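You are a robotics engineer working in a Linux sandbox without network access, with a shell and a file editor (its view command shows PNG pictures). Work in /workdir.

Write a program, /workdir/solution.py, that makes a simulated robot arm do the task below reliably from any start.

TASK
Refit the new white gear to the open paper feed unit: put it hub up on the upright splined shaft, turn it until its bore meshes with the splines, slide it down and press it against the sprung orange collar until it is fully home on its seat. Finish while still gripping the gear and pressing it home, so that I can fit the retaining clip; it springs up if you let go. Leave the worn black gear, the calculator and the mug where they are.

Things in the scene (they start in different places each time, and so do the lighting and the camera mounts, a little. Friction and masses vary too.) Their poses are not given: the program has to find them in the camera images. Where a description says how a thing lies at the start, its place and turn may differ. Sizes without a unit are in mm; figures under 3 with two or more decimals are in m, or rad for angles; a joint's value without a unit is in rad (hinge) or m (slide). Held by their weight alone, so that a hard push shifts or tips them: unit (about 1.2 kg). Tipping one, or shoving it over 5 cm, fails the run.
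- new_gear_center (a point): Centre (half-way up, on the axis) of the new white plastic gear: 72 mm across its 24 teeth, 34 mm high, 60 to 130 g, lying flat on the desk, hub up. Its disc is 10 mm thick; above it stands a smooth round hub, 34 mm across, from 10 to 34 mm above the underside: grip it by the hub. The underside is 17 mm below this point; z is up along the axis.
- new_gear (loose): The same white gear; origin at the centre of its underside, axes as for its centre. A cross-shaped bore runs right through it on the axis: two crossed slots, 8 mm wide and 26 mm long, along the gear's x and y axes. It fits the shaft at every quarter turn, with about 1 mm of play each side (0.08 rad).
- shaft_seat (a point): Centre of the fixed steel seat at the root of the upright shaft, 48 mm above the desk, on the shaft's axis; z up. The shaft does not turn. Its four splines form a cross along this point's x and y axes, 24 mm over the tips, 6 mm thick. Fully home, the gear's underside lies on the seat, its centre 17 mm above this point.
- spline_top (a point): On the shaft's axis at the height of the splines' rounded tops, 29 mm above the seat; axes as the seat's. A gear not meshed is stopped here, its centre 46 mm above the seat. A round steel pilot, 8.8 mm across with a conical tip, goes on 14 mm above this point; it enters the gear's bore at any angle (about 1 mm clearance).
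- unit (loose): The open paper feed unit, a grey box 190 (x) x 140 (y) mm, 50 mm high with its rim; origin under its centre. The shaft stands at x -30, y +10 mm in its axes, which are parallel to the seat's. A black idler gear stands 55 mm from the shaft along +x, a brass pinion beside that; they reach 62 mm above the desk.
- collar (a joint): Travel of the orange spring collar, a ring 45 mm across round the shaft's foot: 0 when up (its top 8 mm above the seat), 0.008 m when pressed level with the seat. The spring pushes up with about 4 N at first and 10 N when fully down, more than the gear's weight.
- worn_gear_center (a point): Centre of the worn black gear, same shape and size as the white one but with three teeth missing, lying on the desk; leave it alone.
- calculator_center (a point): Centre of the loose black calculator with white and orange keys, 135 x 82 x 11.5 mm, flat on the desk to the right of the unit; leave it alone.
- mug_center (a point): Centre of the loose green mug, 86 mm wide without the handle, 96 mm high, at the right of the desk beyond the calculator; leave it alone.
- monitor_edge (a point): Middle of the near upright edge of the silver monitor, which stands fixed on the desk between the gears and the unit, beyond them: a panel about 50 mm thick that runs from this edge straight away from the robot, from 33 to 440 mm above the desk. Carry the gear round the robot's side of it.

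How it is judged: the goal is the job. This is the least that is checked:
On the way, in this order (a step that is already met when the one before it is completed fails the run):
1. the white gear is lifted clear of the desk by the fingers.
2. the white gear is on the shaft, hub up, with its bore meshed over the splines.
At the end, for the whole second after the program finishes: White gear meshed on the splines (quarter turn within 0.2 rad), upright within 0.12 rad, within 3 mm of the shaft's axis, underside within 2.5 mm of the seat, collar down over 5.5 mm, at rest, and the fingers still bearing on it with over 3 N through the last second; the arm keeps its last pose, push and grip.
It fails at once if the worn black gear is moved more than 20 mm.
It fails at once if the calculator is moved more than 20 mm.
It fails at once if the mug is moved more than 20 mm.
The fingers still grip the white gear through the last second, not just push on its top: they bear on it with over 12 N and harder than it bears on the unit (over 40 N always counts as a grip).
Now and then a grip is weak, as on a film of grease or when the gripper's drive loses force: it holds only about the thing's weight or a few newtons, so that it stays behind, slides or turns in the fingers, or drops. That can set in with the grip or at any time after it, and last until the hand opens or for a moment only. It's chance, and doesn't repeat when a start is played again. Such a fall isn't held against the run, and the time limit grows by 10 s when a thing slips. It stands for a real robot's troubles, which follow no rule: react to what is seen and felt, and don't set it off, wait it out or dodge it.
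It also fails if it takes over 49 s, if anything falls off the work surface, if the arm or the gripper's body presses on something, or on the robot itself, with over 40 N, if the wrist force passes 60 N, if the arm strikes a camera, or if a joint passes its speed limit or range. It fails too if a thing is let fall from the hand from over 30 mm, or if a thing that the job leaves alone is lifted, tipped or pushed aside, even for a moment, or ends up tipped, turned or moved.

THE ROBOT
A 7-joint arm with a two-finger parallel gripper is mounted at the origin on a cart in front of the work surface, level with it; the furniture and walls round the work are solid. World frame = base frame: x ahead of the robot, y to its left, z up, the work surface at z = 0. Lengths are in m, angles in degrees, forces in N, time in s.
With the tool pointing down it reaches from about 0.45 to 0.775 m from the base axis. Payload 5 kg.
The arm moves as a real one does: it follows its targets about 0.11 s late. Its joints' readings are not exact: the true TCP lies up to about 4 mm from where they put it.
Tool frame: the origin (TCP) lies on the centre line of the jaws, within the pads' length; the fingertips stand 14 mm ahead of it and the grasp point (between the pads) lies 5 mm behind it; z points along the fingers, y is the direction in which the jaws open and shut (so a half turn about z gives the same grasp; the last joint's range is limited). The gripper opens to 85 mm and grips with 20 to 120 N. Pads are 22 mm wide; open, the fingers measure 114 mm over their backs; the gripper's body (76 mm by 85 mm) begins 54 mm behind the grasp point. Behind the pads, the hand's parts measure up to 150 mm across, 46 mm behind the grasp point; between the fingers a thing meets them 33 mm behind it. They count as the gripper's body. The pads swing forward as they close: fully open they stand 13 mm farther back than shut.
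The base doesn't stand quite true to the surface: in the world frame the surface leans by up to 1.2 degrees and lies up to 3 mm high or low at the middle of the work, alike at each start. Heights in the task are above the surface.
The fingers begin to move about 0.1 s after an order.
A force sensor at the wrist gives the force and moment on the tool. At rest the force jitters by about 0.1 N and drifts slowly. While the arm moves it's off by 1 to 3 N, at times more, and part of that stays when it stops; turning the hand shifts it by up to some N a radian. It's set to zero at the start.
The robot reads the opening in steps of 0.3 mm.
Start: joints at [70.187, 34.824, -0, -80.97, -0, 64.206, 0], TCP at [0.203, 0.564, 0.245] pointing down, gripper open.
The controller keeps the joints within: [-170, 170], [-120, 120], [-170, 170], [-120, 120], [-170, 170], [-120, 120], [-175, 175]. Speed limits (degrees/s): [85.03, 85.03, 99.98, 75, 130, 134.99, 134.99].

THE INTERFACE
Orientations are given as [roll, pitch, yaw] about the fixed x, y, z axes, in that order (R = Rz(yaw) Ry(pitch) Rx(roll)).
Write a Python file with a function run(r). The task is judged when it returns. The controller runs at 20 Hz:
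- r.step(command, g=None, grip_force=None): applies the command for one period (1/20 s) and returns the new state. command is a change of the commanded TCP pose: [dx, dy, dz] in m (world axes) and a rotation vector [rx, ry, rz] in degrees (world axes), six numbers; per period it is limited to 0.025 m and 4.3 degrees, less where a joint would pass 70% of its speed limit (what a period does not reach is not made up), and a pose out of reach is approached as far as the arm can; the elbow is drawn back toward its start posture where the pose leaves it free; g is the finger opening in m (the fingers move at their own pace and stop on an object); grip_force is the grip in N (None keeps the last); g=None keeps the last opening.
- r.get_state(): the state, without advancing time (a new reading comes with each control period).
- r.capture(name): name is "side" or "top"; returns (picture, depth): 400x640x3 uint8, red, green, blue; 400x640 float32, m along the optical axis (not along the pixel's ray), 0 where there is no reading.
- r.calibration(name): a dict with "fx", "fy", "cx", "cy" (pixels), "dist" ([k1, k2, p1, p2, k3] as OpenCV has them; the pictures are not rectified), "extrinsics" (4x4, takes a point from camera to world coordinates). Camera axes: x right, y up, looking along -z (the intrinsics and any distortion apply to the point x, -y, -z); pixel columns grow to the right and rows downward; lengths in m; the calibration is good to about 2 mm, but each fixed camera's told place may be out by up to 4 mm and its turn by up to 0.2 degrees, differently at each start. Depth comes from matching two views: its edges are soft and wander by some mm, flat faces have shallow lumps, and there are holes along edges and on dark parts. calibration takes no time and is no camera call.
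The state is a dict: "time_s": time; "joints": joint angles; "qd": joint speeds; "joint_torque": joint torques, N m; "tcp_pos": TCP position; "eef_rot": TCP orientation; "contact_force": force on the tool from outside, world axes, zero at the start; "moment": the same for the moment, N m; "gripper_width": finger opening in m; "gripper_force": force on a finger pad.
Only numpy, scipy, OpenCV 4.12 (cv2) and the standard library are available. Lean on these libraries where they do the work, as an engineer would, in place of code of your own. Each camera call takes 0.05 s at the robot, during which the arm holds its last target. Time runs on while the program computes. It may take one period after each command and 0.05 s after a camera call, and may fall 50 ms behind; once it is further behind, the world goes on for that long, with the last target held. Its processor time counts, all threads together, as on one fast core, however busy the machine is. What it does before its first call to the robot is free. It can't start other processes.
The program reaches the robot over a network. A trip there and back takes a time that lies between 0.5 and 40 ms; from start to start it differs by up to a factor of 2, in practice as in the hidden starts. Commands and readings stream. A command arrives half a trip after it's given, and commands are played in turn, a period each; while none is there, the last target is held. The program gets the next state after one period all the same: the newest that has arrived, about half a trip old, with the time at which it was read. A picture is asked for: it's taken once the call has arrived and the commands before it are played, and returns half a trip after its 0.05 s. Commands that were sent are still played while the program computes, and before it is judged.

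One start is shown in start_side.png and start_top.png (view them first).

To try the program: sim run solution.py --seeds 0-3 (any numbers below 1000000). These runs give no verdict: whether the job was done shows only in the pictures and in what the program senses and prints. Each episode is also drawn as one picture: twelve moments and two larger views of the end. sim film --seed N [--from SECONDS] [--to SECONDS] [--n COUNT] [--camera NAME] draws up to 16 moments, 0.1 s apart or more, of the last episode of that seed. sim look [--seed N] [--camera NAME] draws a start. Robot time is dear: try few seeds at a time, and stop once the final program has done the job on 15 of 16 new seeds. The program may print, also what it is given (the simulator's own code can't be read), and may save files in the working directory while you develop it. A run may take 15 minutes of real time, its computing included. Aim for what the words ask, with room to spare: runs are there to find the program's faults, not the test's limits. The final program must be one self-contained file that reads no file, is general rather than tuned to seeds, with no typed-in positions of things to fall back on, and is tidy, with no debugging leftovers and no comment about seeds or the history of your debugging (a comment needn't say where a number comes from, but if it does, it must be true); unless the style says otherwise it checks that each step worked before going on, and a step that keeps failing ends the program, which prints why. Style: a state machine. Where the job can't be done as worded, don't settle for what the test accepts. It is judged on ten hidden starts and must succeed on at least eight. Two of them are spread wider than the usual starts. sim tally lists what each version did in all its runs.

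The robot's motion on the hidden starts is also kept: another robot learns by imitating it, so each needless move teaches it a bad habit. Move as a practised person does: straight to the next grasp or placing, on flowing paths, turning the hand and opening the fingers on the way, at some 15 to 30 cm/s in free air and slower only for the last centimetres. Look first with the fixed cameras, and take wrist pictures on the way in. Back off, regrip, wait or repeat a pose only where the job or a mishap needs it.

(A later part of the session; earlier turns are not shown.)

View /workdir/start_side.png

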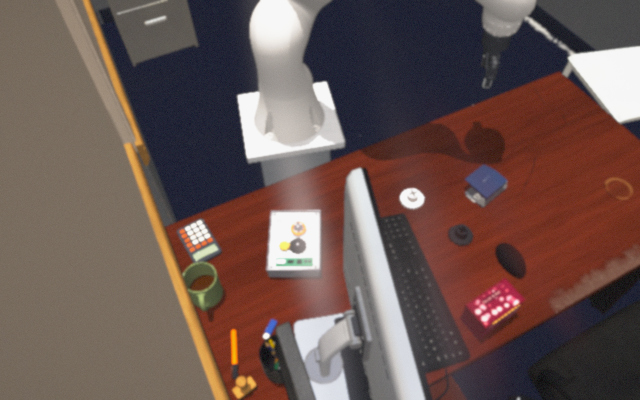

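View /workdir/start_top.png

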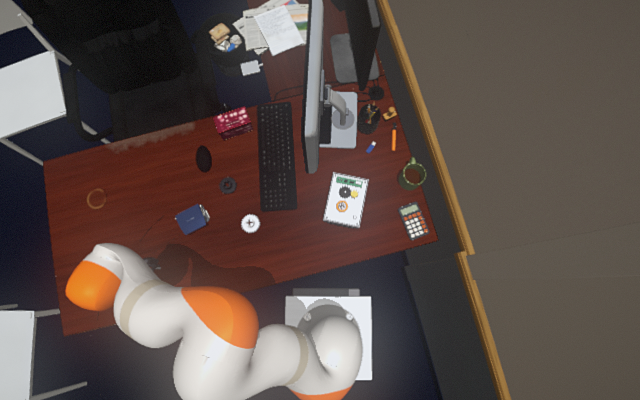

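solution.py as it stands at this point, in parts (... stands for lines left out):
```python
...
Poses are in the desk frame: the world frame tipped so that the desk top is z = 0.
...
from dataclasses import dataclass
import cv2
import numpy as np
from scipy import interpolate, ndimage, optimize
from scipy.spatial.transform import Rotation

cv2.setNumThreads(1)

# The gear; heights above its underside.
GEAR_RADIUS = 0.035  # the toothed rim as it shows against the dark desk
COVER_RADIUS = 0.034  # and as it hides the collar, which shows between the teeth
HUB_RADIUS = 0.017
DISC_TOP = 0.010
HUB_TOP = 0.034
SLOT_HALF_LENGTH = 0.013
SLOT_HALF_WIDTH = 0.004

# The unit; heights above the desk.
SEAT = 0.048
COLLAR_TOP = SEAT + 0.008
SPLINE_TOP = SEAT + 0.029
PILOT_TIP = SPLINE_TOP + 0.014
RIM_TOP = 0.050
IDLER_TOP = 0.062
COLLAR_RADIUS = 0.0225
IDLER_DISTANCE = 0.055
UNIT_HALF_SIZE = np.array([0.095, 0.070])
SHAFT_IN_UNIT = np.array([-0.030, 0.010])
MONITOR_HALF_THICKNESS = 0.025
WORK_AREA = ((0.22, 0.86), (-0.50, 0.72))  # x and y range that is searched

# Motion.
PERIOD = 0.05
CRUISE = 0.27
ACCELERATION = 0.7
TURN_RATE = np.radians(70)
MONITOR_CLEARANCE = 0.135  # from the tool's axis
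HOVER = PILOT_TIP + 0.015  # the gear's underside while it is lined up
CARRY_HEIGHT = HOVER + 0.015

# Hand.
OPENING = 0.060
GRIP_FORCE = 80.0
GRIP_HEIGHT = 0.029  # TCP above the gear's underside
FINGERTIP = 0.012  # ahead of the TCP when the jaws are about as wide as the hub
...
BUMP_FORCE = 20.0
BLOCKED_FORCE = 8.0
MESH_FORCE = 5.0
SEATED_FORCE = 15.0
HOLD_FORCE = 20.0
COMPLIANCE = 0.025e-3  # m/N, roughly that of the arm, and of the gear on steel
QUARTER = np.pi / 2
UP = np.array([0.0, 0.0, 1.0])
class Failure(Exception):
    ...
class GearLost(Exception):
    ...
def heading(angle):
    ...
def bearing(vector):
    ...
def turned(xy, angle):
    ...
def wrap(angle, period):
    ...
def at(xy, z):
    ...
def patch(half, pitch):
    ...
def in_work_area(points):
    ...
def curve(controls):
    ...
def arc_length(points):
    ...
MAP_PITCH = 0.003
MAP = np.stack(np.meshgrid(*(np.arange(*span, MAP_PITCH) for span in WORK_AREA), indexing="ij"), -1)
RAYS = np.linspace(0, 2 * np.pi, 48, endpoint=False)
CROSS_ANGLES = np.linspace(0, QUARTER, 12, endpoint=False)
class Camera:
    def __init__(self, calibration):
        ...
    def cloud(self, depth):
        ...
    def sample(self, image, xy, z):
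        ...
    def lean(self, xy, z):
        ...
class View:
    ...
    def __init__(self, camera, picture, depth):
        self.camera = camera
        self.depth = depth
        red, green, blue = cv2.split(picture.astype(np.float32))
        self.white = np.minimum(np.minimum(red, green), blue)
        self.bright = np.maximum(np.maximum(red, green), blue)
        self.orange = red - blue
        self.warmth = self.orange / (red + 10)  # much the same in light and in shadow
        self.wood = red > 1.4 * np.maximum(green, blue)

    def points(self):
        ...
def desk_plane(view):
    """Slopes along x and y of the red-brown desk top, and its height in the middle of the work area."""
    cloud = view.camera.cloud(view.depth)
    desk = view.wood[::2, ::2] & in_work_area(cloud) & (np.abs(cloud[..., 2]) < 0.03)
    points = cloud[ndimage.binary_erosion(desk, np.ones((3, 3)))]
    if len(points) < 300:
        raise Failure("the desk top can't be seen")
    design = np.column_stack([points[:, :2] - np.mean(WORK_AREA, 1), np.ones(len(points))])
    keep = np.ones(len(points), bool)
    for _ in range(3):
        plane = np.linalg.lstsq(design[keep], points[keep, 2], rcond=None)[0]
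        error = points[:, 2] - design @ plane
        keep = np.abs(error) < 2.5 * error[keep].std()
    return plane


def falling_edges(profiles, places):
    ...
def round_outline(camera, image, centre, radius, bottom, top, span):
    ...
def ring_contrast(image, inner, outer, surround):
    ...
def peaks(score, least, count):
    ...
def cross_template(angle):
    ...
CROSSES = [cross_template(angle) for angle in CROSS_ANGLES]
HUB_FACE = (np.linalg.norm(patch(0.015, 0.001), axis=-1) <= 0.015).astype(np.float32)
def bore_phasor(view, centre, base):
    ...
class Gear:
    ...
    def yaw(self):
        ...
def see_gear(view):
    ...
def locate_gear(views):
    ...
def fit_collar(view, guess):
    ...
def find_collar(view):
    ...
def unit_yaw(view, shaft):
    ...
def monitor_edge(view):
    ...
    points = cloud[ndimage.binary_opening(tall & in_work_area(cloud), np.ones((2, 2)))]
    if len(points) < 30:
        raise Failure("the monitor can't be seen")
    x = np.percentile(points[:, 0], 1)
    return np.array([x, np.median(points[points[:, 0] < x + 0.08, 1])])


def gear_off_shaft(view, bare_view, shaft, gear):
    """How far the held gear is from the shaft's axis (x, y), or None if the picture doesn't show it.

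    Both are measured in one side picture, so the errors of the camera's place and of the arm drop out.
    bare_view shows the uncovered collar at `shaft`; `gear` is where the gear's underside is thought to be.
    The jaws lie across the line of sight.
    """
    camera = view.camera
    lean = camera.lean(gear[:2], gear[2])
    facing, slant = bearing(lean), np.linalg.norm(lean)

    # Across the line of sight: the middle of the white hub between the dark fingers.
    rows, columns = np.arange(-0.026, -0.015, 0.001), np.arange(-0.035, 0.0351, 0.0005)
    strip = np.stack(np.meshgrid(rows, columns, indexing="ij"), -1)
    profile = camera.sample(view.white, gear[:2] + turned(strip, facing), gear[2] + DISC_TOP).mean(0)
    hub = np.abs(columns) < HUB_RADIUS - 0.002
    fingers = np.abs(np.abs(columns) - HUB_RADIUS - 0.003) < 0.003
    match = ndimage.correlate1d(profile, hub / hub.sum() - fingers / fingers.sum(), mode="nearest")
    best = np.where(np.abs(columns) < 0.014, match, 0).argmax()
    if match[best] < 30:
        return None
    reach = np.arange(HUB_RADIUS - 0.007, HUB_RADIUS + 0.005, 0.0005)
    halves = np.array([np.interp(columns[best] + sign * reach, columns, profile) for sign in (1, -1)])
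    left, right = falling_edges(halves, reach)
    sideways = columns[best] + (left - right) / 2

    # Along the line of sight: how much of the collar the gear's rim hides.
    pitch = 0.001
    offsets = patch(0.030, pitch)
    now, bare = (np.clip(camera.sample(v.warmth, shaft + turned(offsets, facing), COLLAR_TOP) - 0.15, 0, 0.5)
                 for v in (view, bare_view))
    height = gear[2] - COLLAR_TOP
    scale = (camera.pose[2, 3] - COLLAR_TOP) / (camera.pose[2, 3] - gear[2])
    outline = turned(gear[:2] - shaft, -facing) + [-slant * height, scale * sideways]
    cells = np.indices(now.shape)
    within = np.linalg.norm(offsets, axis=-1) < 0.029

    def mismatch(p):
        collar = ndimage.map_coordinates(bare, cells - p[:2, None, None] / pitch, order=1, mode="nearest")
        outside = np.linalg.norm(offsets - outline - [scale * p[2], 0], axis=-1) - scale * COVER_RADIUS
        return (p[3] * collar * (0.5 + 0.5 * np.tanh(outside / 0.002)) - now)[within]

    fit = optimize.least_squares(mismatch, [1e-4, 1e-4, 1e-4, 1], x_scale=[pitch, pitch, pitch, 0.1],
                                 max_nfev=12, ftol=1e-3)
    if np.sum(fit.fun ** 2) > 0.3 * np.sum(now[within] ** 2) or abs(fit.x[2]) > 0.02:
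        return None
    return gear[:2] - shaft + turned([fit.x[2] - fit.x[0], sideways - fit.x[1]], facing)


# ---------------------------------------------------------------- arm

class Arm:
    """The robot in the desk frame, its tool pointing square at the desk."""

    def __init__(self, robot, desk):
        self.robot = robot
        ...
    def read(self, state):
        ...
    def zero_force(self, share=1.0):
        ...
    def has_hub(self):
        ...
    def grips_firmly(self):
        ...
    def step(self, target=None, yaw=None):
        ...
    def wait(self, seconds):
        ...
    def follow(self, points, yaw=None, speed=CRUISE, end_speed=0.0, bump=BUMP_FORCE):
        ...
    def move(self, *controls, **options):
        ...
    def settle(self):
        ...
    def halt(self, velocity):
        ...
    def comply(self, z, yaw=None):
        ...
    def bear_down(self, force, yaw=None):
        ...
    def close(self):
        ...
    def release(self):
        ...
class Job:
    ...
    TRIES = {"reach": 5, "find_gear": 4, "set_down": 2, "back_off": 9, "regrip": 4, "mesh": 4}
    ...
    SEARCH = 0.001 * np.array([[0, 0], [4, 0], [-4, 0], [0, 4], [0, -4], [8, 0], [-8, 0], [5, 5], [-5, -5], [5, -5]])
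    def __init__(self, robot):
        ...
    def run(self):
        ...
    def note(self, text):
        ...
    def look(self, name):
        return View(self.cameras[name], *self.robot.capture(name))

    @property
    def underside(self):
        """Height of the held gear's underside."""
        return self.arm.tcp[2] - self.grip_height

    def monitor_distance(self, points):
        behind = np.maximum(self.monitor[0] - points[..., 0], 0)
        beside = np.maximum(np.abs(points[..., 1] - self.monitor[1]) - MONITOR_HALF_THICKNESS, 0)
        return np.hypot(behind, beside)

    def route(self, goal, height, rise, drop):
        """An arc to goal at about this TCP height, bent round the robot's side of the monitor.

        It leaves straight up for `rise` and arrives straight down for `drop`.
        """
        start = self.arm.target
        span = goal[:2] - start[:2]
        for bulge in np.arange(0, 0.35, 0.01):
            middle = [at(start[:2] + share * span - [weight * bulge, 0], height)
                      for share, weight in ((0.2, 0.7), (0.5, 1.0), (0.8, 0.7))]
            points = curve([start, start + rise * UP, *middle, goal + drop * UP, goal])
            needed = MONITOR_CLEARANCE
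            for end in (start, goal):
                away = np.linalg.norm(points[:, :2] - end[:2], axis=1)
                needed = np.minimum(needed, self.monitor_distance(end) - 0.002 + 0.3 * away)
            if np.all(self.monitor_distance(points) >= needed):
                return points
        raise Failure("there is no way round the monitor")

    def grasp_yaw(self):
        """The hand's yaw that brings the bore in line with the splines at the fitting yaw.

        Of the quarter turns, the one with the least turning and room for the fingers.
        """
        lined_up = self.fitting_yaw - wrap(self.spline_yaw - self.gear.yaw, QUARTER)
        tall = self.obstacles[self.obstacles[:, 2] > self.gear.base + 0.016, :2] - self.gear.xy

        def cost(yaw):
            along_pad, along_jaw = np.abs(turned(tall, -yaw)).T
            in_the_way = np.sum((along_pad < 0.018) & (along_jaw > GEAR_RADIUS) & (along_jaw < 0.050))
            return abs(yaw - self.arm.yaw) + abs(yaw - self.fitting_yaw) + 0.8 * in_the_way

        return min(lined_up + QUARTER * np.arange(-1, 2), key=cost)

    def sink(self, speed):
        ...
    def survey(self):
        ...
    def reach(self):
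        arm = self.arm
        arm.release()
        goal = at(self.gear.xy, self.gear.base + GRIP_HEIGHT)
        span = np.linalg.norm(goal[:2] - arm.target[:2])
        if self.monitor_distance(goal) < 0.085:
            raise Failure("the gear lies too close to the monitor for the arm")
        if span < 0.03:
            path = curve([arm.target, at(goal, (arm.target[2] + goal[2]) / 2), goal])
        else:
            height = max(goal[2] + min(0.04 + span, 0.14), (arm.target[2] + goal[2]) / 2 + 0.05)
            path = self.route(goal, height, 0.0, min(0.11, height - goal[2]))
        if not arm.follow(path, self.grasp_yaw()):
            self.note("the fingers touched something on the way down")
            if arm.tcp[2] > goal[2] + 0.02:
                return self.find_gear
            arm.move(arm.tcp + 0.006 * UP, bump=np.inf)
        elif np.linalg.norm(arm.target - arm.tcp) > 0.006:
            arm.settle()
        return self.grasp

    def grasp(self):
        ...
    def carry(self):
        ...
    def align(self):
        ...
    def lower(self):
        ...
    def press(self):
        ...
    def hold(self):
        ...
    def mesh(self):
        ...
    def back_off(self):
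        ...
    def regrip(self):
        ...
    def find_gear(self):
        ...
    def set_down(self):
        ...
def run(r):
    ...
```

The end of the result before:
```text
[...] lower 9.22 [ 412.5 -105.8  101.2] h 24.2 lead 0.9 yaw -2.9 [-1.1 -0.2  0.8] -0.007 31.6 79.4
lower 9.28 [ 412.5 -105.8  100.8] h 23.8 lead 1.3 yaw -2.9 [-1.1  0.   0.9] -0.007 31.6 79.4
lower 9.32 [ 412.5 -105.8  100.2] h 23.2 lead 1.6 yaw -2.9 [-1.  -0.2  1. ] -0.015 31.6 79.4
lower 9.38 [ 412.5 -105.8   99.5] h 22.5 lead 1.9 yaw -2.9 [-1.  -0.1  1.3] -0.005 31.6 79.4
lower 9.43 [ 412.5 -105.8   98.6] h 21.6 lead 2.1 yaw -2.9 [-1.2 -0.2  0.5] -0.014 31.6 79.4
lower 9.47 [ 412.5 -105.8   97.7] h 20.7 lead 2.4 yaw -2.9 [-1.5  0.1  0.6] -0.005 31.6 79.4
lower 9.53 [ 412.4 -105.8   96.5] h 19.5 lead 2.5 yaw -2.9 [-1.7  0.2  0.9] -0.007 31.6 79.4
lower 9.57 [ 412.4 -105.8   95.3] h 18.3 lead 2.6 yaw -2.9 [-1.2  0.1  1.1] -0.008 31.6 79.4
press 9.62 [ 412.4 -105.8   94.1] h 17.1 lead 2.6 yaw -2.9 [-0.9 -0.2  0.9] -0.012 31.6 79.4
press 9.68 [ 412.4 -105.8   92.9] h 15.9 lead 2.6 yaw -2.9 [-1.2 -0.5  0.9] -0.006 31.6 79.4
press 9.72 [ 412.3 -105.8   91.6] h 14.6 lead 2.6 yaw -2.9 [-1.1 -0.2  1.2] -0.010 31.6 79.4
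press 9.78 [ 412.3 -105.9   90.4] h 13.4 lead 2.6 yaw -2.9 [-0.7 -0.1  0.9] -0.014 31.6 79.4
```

```bash
cd /workdir; cat > v5.py <<'E'
from solution import *
import pickle,glob,sys,os
T=[]
for f in sorted(glob.glob('data/r*.pkl'),key=os.path.getmtime)[-int(sys.argv[1]):]:
    d=pickle.load(open(f,'rb')); cam=Camera(d['cal']['side']); cam.pose=d['poses']['side'][0]
    al=[p for p in d['pics'] if p[0]=='align']
    if not al: continue
    pic=al[0][3]; shaft,gear,off=d['offs'][0]
    end=d['RD'].T@(d['log'][-1]['tcp_pos']-d['O']); true=gear[:2]-end[:2]
    lean=cam.lean(gear[:2],gear[2]); fa=bearing(lean)
    P=gear[:2]+turned(patch(.065,.0003)[::-1,::-1],fa)
    im=cam.sample(pic[0],P,gear[2]+.01).copy(); n=im.shape[0]//2
    for o,col in((off,(255,0,0)),(true,(0,160,0))):
        if o is None: continue
        c=turned(shaft+o-gear[:2],-fa)
        for h in (0,.01):
          for a in heading(np.linspace(-1.5,1.5,25)+(np.pi if h else 0))*.035+c+[(.01-h)*np.linalg.norm(lean),0]: cv2.circle(im,(int(n-a[1]/.0003),int(n-a[0]/.0003)),1,col,-1)
    cv2.putText(im,f[6:-4],(5,20),0,.6,(0,0,255),2); T.append(im)
while len(T)%4: T.append(T[0]*0)
cv2.imwrite('v.png',np.vstack([np.hstack(T[i:i+4]) for i in range(0,len(T),4)])[...,::-1])
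E
python3 v5.py 12
```

View /workdir/v.png

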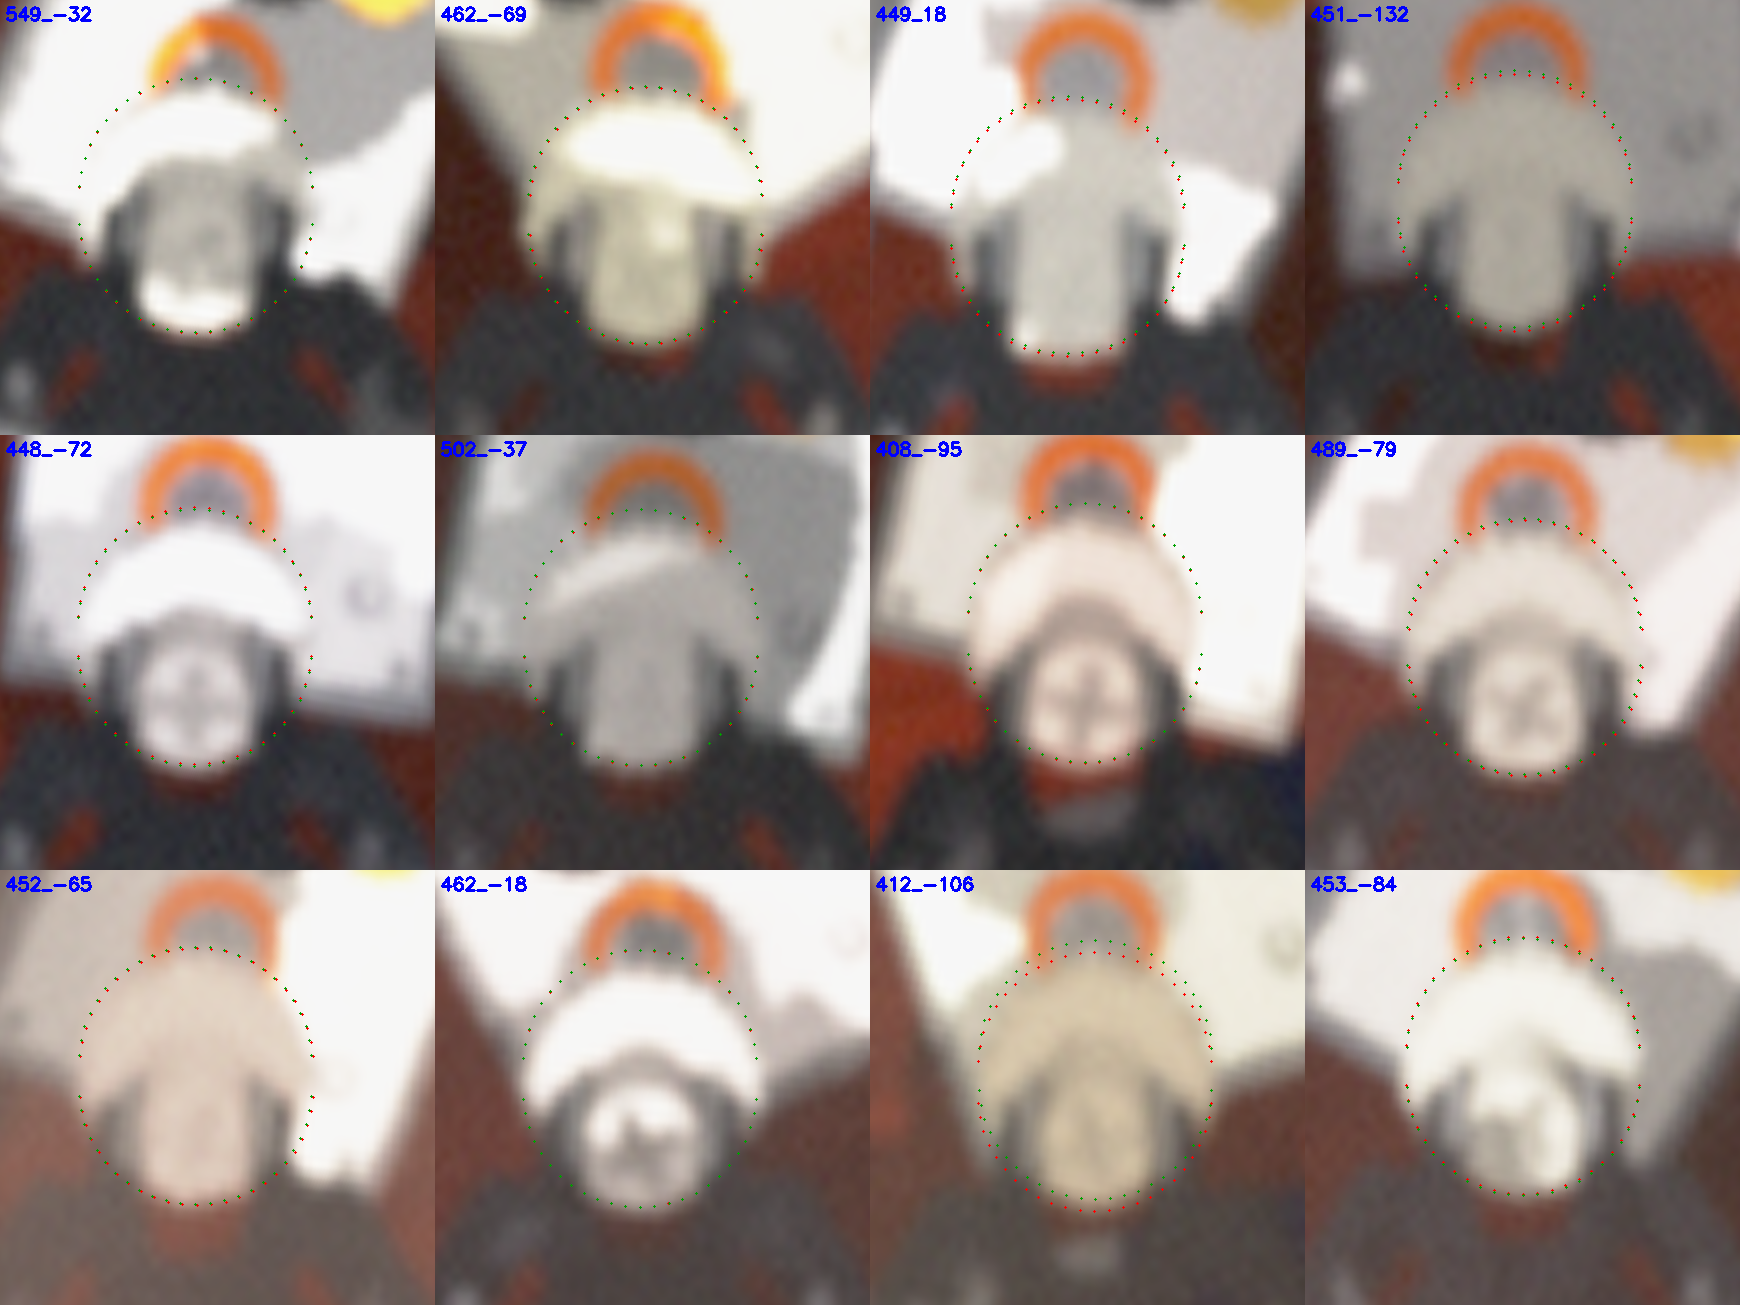

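```bash
cd /workdir; python3 - <<'E'
s=open('solution.py').read()
a=s.index("def gear_off_shaft"); b=s.index("# ---------------------------------------------------------------- arm")
s=s[:a]+'''def between_fingers(view, gear):
    """The held gear's offset from where it is thought to be (towards the camera, across), or None.

    Measured on the white strip that shows between the dark fingers: its sides, and its far end.
    """
    lean = view.camera.lean(gear[:2], gear[2])

    def white(rows, columns):
        strip = np.stack(np.meshgrid(rows, columns, indexing="ij"), -1)
        return view.camera.sample(view.white, gear[:2] + turned(strip, bearing(lean)), gear[2] + DISC_TOP)

    columns = np.arange(-0.035, 0.0351, 0.0005)
    profile = white(np.arange(-0.026, -0.015, 0.001), columns).mean(0)
    hub = np.abs(columns) < HUB_RADIUS - 0.002
    fingers = np.abs(np.abs(columns) - HUB_RADIUS - 0.003) < 0.003
    match = ndimage.correlate1d(profile, hub / hub.sum() - fingers / fingers.sum(), mode="nearest")
    match[np.abs(columns) > 0.014] = 0
    if match.max() < 20:
        return None
    middle = columns[match.argmax()]
    reach = np.arange(HUB_RADIUS - 0.007, HUB_RADIUS + 0.005, 0.0005)
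    left, right = falling_edges(np.array([np.interp(middle + s * reach, columns, profile) for s in (1, -1)]), reach)
    across = middle + (left - right) / 2
    reach = np.arange(0.020, 0.056, 0.0005)
    far = falling_edges(white(-reach, across + np.linspace(-0.005, 0.005, 7)).mean(1)[None], reach)[0]
    return np.array([FAR_RADIUS - far, across])


def over_collar(view, bare_view, shaft, gear, across):
    """From how the gear's rim hides the collar: the gear's offset towards the camera and the collar's shift.

    None if the picture doesn't fit.
    """
    camera = view.camera
    lean = camera.lean(gear[:2], gear[2])
    pitch = 0.0015
    offsets = patch(0.030, pitch)

    def collar_share(source):
        warmth = camera.sample(source.warmth, shaft + turned(offsets, bearing(lean)), COLLAR_TOP)
        pale, orange = np.percentile(warmth, [30, 97])
        return np.clip((warmth - pale) / max(orange - pale, 0.1), 0, 0.8)

    now, bare = collar_share(view), collar_share(bare_view)
    scale = (camera.pose[2, 3] - COLLAR_TOP) / (camera.pose[2, 3] - gear[2])
    centre = turned(gear[:2] - shaft - lean * (gear[2] - COLLAR_TOP), -bearing(lean)) + [0, scale * across]
    cells = np.indices(now.shape)
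    within = np.linalg.norm(offsets, axis=-1) < 0.029

    def mismatch(p):
        collar = ndimage.map_coordinates(bare, cells - p[1:, None, None] / pitch, order=1, mode="nearest")
        outside = np.linalg.norm(offsets - centre - [scale * p[0], 0], axis=-1) - scale * COVER_RADIUS
        visible = 0.5 + 0.5 * np.tanh(outside / 0.003)
        layers = np.stack([collar * visible, visible, 1 - visible], -1)[within]
        return layers @ np.linalg.lstsq(layers, now[within], rcond=None)[0] - now[within]

    fit = optimize.least_squares(mismatch, np.full(3, pitch), x_scale=pitch, max_nfev=15, ftol=1e-3)
    if np.var(fit.fun) > 0.3 * np.var(now[within]) or np.abs(fit.x).max() > 0.02:
        return None
    return fit.x[0], fit.x[1:]


def gear_off_shaft(view, bare_view, shaft, gear):
    """How far the held gear is from the shaft's axis (x, y), or None if the picture doesn't show it.

    Both are measured in one side picture, so the errors of the camera's place and of the arm drop out.
    bare_view shows the uncovered collar at `shaft`; `gear` is where the gear's underside is thought to be.
    The jaws lie across the line of sight.
    """
    offset = between_fingers(view, gear)
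    if offset is None:
        return None
    cover = over_collar(view, bare_view, shaft, gear, offset[1])
    if cover is not None:
        towards, collar_shift = cover
        # The palm may hide the far end of the strip, so that counts only where it agrees with the rim.
        offset[0] = (offset[0] + towards) / 2 if abs(offset[0] - towards) < 0.004 else towards
        offset -= collar_shift
    return gear[:2] - shaft + turned(offset, bearing(view.camera.lean(gear[:2], gear[2])))


'''+s[b:]
def rep(a,b):
    global s
    assert s.count(a)==1,a
    s=s.replace(a,b)
rep("HUB_RADIUS = 0.017\n","FAR_RADIUS = 0.036  # and as it shows beyond the hub, between the fingers\nHUB_RADIUS = 0.017\n")
rep("        self.wood = red > 1.4 * np.maximum(green, blue)\n","        self.redness = (red - green) / (red + 10)\n")
rep("""    desk = view.wood[::2, ::2] & in_work_area(cloud) & (np.abs(cloud[..., 2]) < 0.03)
    points = cloud[ndimage.binary_erosion(desk, np.ones((3, 3)))]
    if len(points) < 300:
        raise Failure("the desk top can't be seen")
""","""    low = in_work_area(cloud) & (np.abs(cloud[..., 2]) < 0.03)
    if low.sum() < 1000:
        raise Failure("the desk top can't be seen")
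    redness = cv2.blur(view.redness[::2, ::2], (3, 3))
    points = cloud[ndimage.binary_erosion(low & (redness > 0.7 * np.median(redness[low])), np.ones((3, 3)))]
""")
open('solution.py','w').write(s)
E
cat > t3.py <<'E'
from solution import *
import pickle,glob,sys,os,time
np.set_printoptions(suppress=True,linewidth=200,precision=1,floatmode='fixed')
R=[]
for f in sorted(glob.glob('data/r*.pkl'),key=os.path.getmtime):
    d=pickle.load(open(f,'rb')); cam=Camera(d['cal']['side']); cam.pose=d['poses']['side'][0]
    al=[p for p in d['pics'] if p[0]=='align']
    if not al: continue
    v=View(cam,*al[0][3]); bare=View(cam,*d['pics'][1][3]); shaft,gear,off=d['offs'][0]
    end=d['RD'].T@(d['log'][-1]['tcp_pos']-d['O']); fa=bearing(cam.lean(gear[:2],gear[2]))
    true=turned(shaft-end[:2],-fa); t=time.process_time()
    b=between_fingers(v,gear); c=over_collar(v,bare,shaft,gear,b[1]); t=time.process_time()-t
    o=gear_off_shaft(v,bare,shaft,gear); gap=end[2]-d['log'][-1]['gh']-SEAT
    e=np.r_[b[0]-true[0],c[0]-true[0],c[1],turned(o-(gear[:2]-end[:2]),-fa),gap]*1e3; R.append(e)
    pl=[desk_plane(View(Camera(d['cal'][p[1]]),*p[3])) for p in d['pics'][:2]]
    print('%-10s'%f[6:-4],'far,front,shift,err,gap',e,'%.3f'%t,np.array(pl).ravel()*1e3)
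print(np.mean(R,0),np.std(R,0))
E
OMP_NUM_THREADS=1 python3 t3.py
```

```text
549_-32    far,front,shift,err,gap [ 1.2 -0.5 -0.2  0.1  0.5 -0.0  0.9] 0.008 [-11.4   2.5   6.1 -10.7   6.0  -0.0]
462_-69    far,front,shift,err,gap [ 0.7 -1.0 -0.4  0.3  0.3 -0.4  0.0] 0.008 [-15.1   4.5  -7.9 -15.1   1.6  -3.0]
449_18     far,front,shift,err,gap [-1.3 -1.1  0.3 -0.3 -1.5  0.6 -0.7] 0.009 [-14.3   1.5   3.5 -15.2   4.2  -0.6]
451_-132   far,front,shift,err,gap [-0.7 -1.4 -0.2  0.0 -0.9  0.1 -1.9] 0.006 [-13.1  -0.2   0.3 -13.7  -1.3   5.7]
448_-72    far,front,shift,err,gap [-0.0 -1.5 -0.4  0.2 -0.4  0.0 -0.0] 0.009 [-11.4   0.9   8.9 -10.2   3.2   0.0]
502_-37    far,front,shift,err,gap [-0.4 -1.5  0.1 -0.5 -1.0  0.4  0.0] 0.009 [ -7.7   3.5   3.7 -13.4   2.5  -0.5]
408_-95    far,front,shift,err,gap [-0.4 -1.0 -0.0  0.4 -0.7 -0.0  0.5] 0.006 [-13.2   1.5   2.6 -11.0   4.9  -0.6]
489_-79    far,front,shift,err,gap [ 1.5 -1.1  0.1  0.4  0.1 -0.6 -0.2] 0.007 [-13.1   1.8  -7.6 -11.5   3.7  -4.2]
452_-65    far,front,shift,err,gap [ 1.6 -0.2  0.6  0.1  0.1 -0.5  0.3] 0.006 [-13.1   4.6  -1.8 -14.3   2.9   1.5]
462_-18    far,front,shift,err,gap [-0.0 -1.9 -0.2 -0.6 -0.8  0.1  0.5] 0.007 [-10.9   2.0   2.1 -11.8   5.1   3.1]
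412_-106   far,front,shift,err,gap [-0.9 -2.0  0.0 -0.4 -1.4  0.8 -0.2] 0.008 [-13.5   2.0   8.9 -15.1  -0.5   3.9]
453_-84    far,front,shift,err,gap [ 1.4 -1.0  0.0  0.1  0.2  0.1 -0.1] 0.006 [-14.8   1.5  -5.2 -11.6   2.4   3.8]
[ 0.2 -1.2 -0.0 -0.0 -0.5  0.0 -0.1] [1.0 0.5 0.3 0.3 0.7 0.4 0.7]
```

```bash
cd /workdir; python3 - <<'E'
s=open('solution.py').read()
def rep(a,b):
    global s
    assert s.count(a)==1,a
    s=s.replace(a,b)
rep("COVER_RADIUS = 0.034 ","COVER_RADIUS = 0.033 ")
rep("(offset[0] + towards) / 2 if","(offset[0] + 2 * towards) / 3 if")
rep("MONITOR_CLEARANCE = 0.135  # from the tool's axis\n","MONITOR_CLEARANCE = 0.135  # from the tool's axis\nBASE_CLEARANCE = 0.43  # nearer to the base axis the elbow runs out of range\n")
a=s.index("    def route("); b=s.index("    def grasp_yaw")
s=s[:a]+'''    def route(self, goal, height, rise, drop):
        """An arc to goal at about this TCP height, bent just enough to pass between the base and the monitor.

        It leaves straight up for `rise` and arrives straight down for `drop`.
        """
        def keeps(points, distance, clearance):
            """Whether a path keeps the clearance, but for easing in to an end that is nearer than that."""
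            needed = clearance
            for end in (0, -1):
                away = np.linalg.norm(points[:, :2] - points[end, :2], axis=1)
                needed = np.minimum(needed, distance[end] - 0.004 + 0.1 * away)
            return np.all(distance >= needed)

        start = self.arm.target
        span = goal[:2] - start[:2]
        for bulge in sorted(np.arange(-0.15, 0.30, 0.005), key=abs):
            middle = [at(start[:2] + share * span - [weight * bulge, 0], height)
                      for share, weight in ((0.2, 0.7), (0.5, 1.0), (0.8, 0.7))]
            points = curve([start, start + rise * UP, *middle, goal + drop * UP, goal])
            if (keeps(points, self.monitor_distance(points), MONITOR_CLEARANCE)
                    and keeps(points, np.linalg.norm(points[:, :2], axis=1), BASE_CLEARANCE)):
                return points
        raise Failure("there is no way round the monitor")

'''+s[b:]
open('solution.py','w').write(s)
E
cat > t4.py <<'E'
from solution import *
import pickle,glob,types
for f in sorted(glob.glob('data/r*.pkl')):
    d=pickle.load(open(f,'rb')); L=[l for l in d['log'] if l['tag'] not in('reach','grasp')]
    print(f,min(l['gripper_force'] for l in L),np.ptp([l['gripper_width'] for l in L]))
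rng=np.random.default_rng(0); j=Job.__new__(Job); j.arm=types.SimpleNamespace(); bad=0;n=0;worst=[]
for i in range(3000):
    j.monitor=np.array([rng.uniform(.59,.63),.065]); g=np.r_[rng.uniform(.3,.65),rng.uniform(.15,.5),.029]; s=np.r_[rng.uniform(.38,.65),rng.uniform(-.2,.06),.135]
    if min(np.hypot(*g[:2]),np.hypot(*s[:2]))<.41 or min(j.monitor_distance(g),j.monitor_distance(s))<.08: continue
    j.arm.target=g; n+=1
    try: p=j.route(s,.15,.06,.012); worst.append(arc_length(p[:,:2])[-1]/np.linalg.norm((g-s)[:2]))
    except Failure: bad+=1; print(g,s,j.monitor) if bad<10 else 0
print(n,bad,np.percentile(worst,[50,90,99]))
E
python3 t4.py
```

```text
data/r408_-95.pkl 76.82075835764408 0.0
data/r412_-106.pkl 76.9571140408516 0.0002869999999999956
data/r448_-72.pkl 77.78575291697052 0.00028700000000000253
data/r449_18.pkl 78.343799225986 0.0
data/r451_-132.pkl 78.37992131710052 0.0
data/r452_-65.pkl 77.85345375537872 0.0
data/r453_-84.pkl 77.85045183549187 0.0
data/r462_-18.pkl 77.61047165840864 0.0002869999999999956
data/r462_-69.pkl 78.23024505749345 0.00028700000000000253
data/r489_-79.pkl 78.33232272416353 0.0
data/r502_-37.pkl 78.24429742991924 0.00028700000000000253
data/r549_-32.pkl 77.73417234420776 0.0002869999999999956
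[0.34349915 0.38471855 0.029     ] [ 0.55474117 -0.03999987  0.135     ] [0.59113279 0.065     ]
[0.4361225  0.19728378 0.029     ] [ 0.57480185 -0.06340788  0.135     ] [0.61753787 0.065     ]
[0.47004238 0.46132074 0.029     ] [ 0.63219175 -0.10697325  0.135     ] [0.60240968 0.065     ]
[0.62450409 0.304132   0.029     ] [ 0.63773943 -0.07002709  0.135     ] [0.61516433 0.065     ]
[0.51707471 0.49828378 0.029     ] [ 0.63621479 -0.08038826  0.135     ] [0.60700914 0.065     ]
[0.47409794 0.33525926 0.029     ] [ 0.59216214 -0.09218948  0.135     ] [0.62030915 0.065     ]
[0.38133052 0.4306582  0.029     ] [ 0.62935314 -0.13080613  0.135     ] [0.60919952 0.065     ]
[0.62518648 0.17312887 0.029     ] [ 0.60715567 -0.1826606   0.135     ] [0.61051035 0.065     ]
[0.61084141 0.2290543  0.029     ] [ 0.41362977 -0.125034    0.135     ] [0.59966703 0.065     ]
2172 607 [1.00652964 1.11662389 1.34187519]
```

```bash
cd /workdir; python3 - <<'E'
s=open('solution.py').read()
a=s.index("    def monitor_distance("); b=s.index("    def grasp_yaw")
s=s[:a]+'''    def from_monitor(self, xy):
        """Vectors to these places from the nearest point of the monitor's panel."""
        half = MONITOR_HALF_THICKNESS
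        return xy - np.clip(xy, self.monitor - [0, half], self.monitor + [np.inf, half])

    def ground_track(self, start, goal):
        """The short way (x, y) between the base and the monitor, as a function of the share of it travelled.

        A string is pulled taut round both; their clearances ease off towards an end that lies within them.
        """
        corners = [start, goal]
        if (start[1] - self.monitor[1]) * (goal[1] - self.monitor[1]) < 0:
            corners.insert(1, self.monitor - [MONITOR_CLEARANCE, 0])
        string = interpolate.make_interp_spline(np.linspace(0, 1, len(corners)), corners, 1)(np.linspace(0, 1, 11))
        for _ in range(60):
            string[1:-1] = (string[:-2] + string[2:]) / 2
            for away_from, clearance in ((np.copy, BASE_CLEARANCE), (self.from_monitor, MONITOR_CLEARANCE)):
                away = away_from(string)
                distance = np.maximum(np.linalg.norm(away, axis=1), 1e-6)
                eased = [distance[end] + 0.4 * np.linalg.norm(string - string[end], axis=1) for end in (0, -1)]
                short = np.maximum(np.minimum(clearance, np.minimum(*eased)) - distance, 0)
                string += away * (short / distance)[:, None]
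        return interpolate.CubicSpline(np.linspace(0, 1, len(string)), string, bc_type="natural")

    def route(self, goal, height, rise, drop):
        """An arc to goal at about this TCP height, which leaves upwards for `rise` and arrives down `drop`."""
        start = self.arm.target
        share, z = curve([(0, start[2]), (0, start[2] + rise), (0.2, height), (0.5, height), (0.8, height),
                          (1, goal[2] + drop), (1, goal[2])]).T
        return np.column_stack([self.ground_track(start[:2], goal[:2])(share), z])

'''+s[b:]
s=s.replace("if self.monitor_distance(goal) < 0.085:","if np.linalg.norm(self.from_monitor(goal[:2])) < 0.085:")
open('solution.py','w').write(s)
E
cat > t4.py <<'E'
from solution import *
import types,time
rng=np.random.default_rng(0); j=Job.__new__(Job); j.arm=types.SimpleNamespace(); W=[]
im=np.full((900,1400,3),255,'u1'); px=lambda p:np.stack([1000-p[...,1]*1600,1350-p[...,0]*1800*16/18-150],-1).astype('i4')
md=lambda p:np.linalg.norm(j.from_monitor(p[...,:2]),axis=-1)
t=time.process_time()
for i in range(1000):
    j.monitor=np.array([.61,.065]); g=np.r_[rng.uniform(.3,.65),rng.uniform(.15,.5),.029]; s=np.r_[rng.uniform(.38,.65),rng.uniform(-.2,.06),.135]
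    if min(np.hypot(*g[:2]),np.hypot(*s[:2]))<.41 or min(md(g),md(s))<.08: continue
    j.arm.target=g; p=j.route(s,.15,.06,.012)
    W.append([md(p).min()-min(md(g),md(s),.135),np.hypot(*p[:,:2].T).min()-min(np.hypot(*g[:2]),np.hypot(*s[:2]),.43)])
    if len(W)<25: cv2.polylines(im,[px(p)],False,rng.integers(0,200,3).tolist(),2)
cv2.rectangle(im,px(np.array([.61,.09])).tolist(),px(np.array([.8,.04])).tolist(),(0,0,0),-1)
print(np.min(W,0),(time.process_time()-t)/len(W)); cv2.imwrite('v.png',im)
E
OMP_NUM_THREADS=1 python3 t4.py
```

View /workdir/v.png

```text
[-0.00369608 -0.00085368] 0.003350444704149933
```

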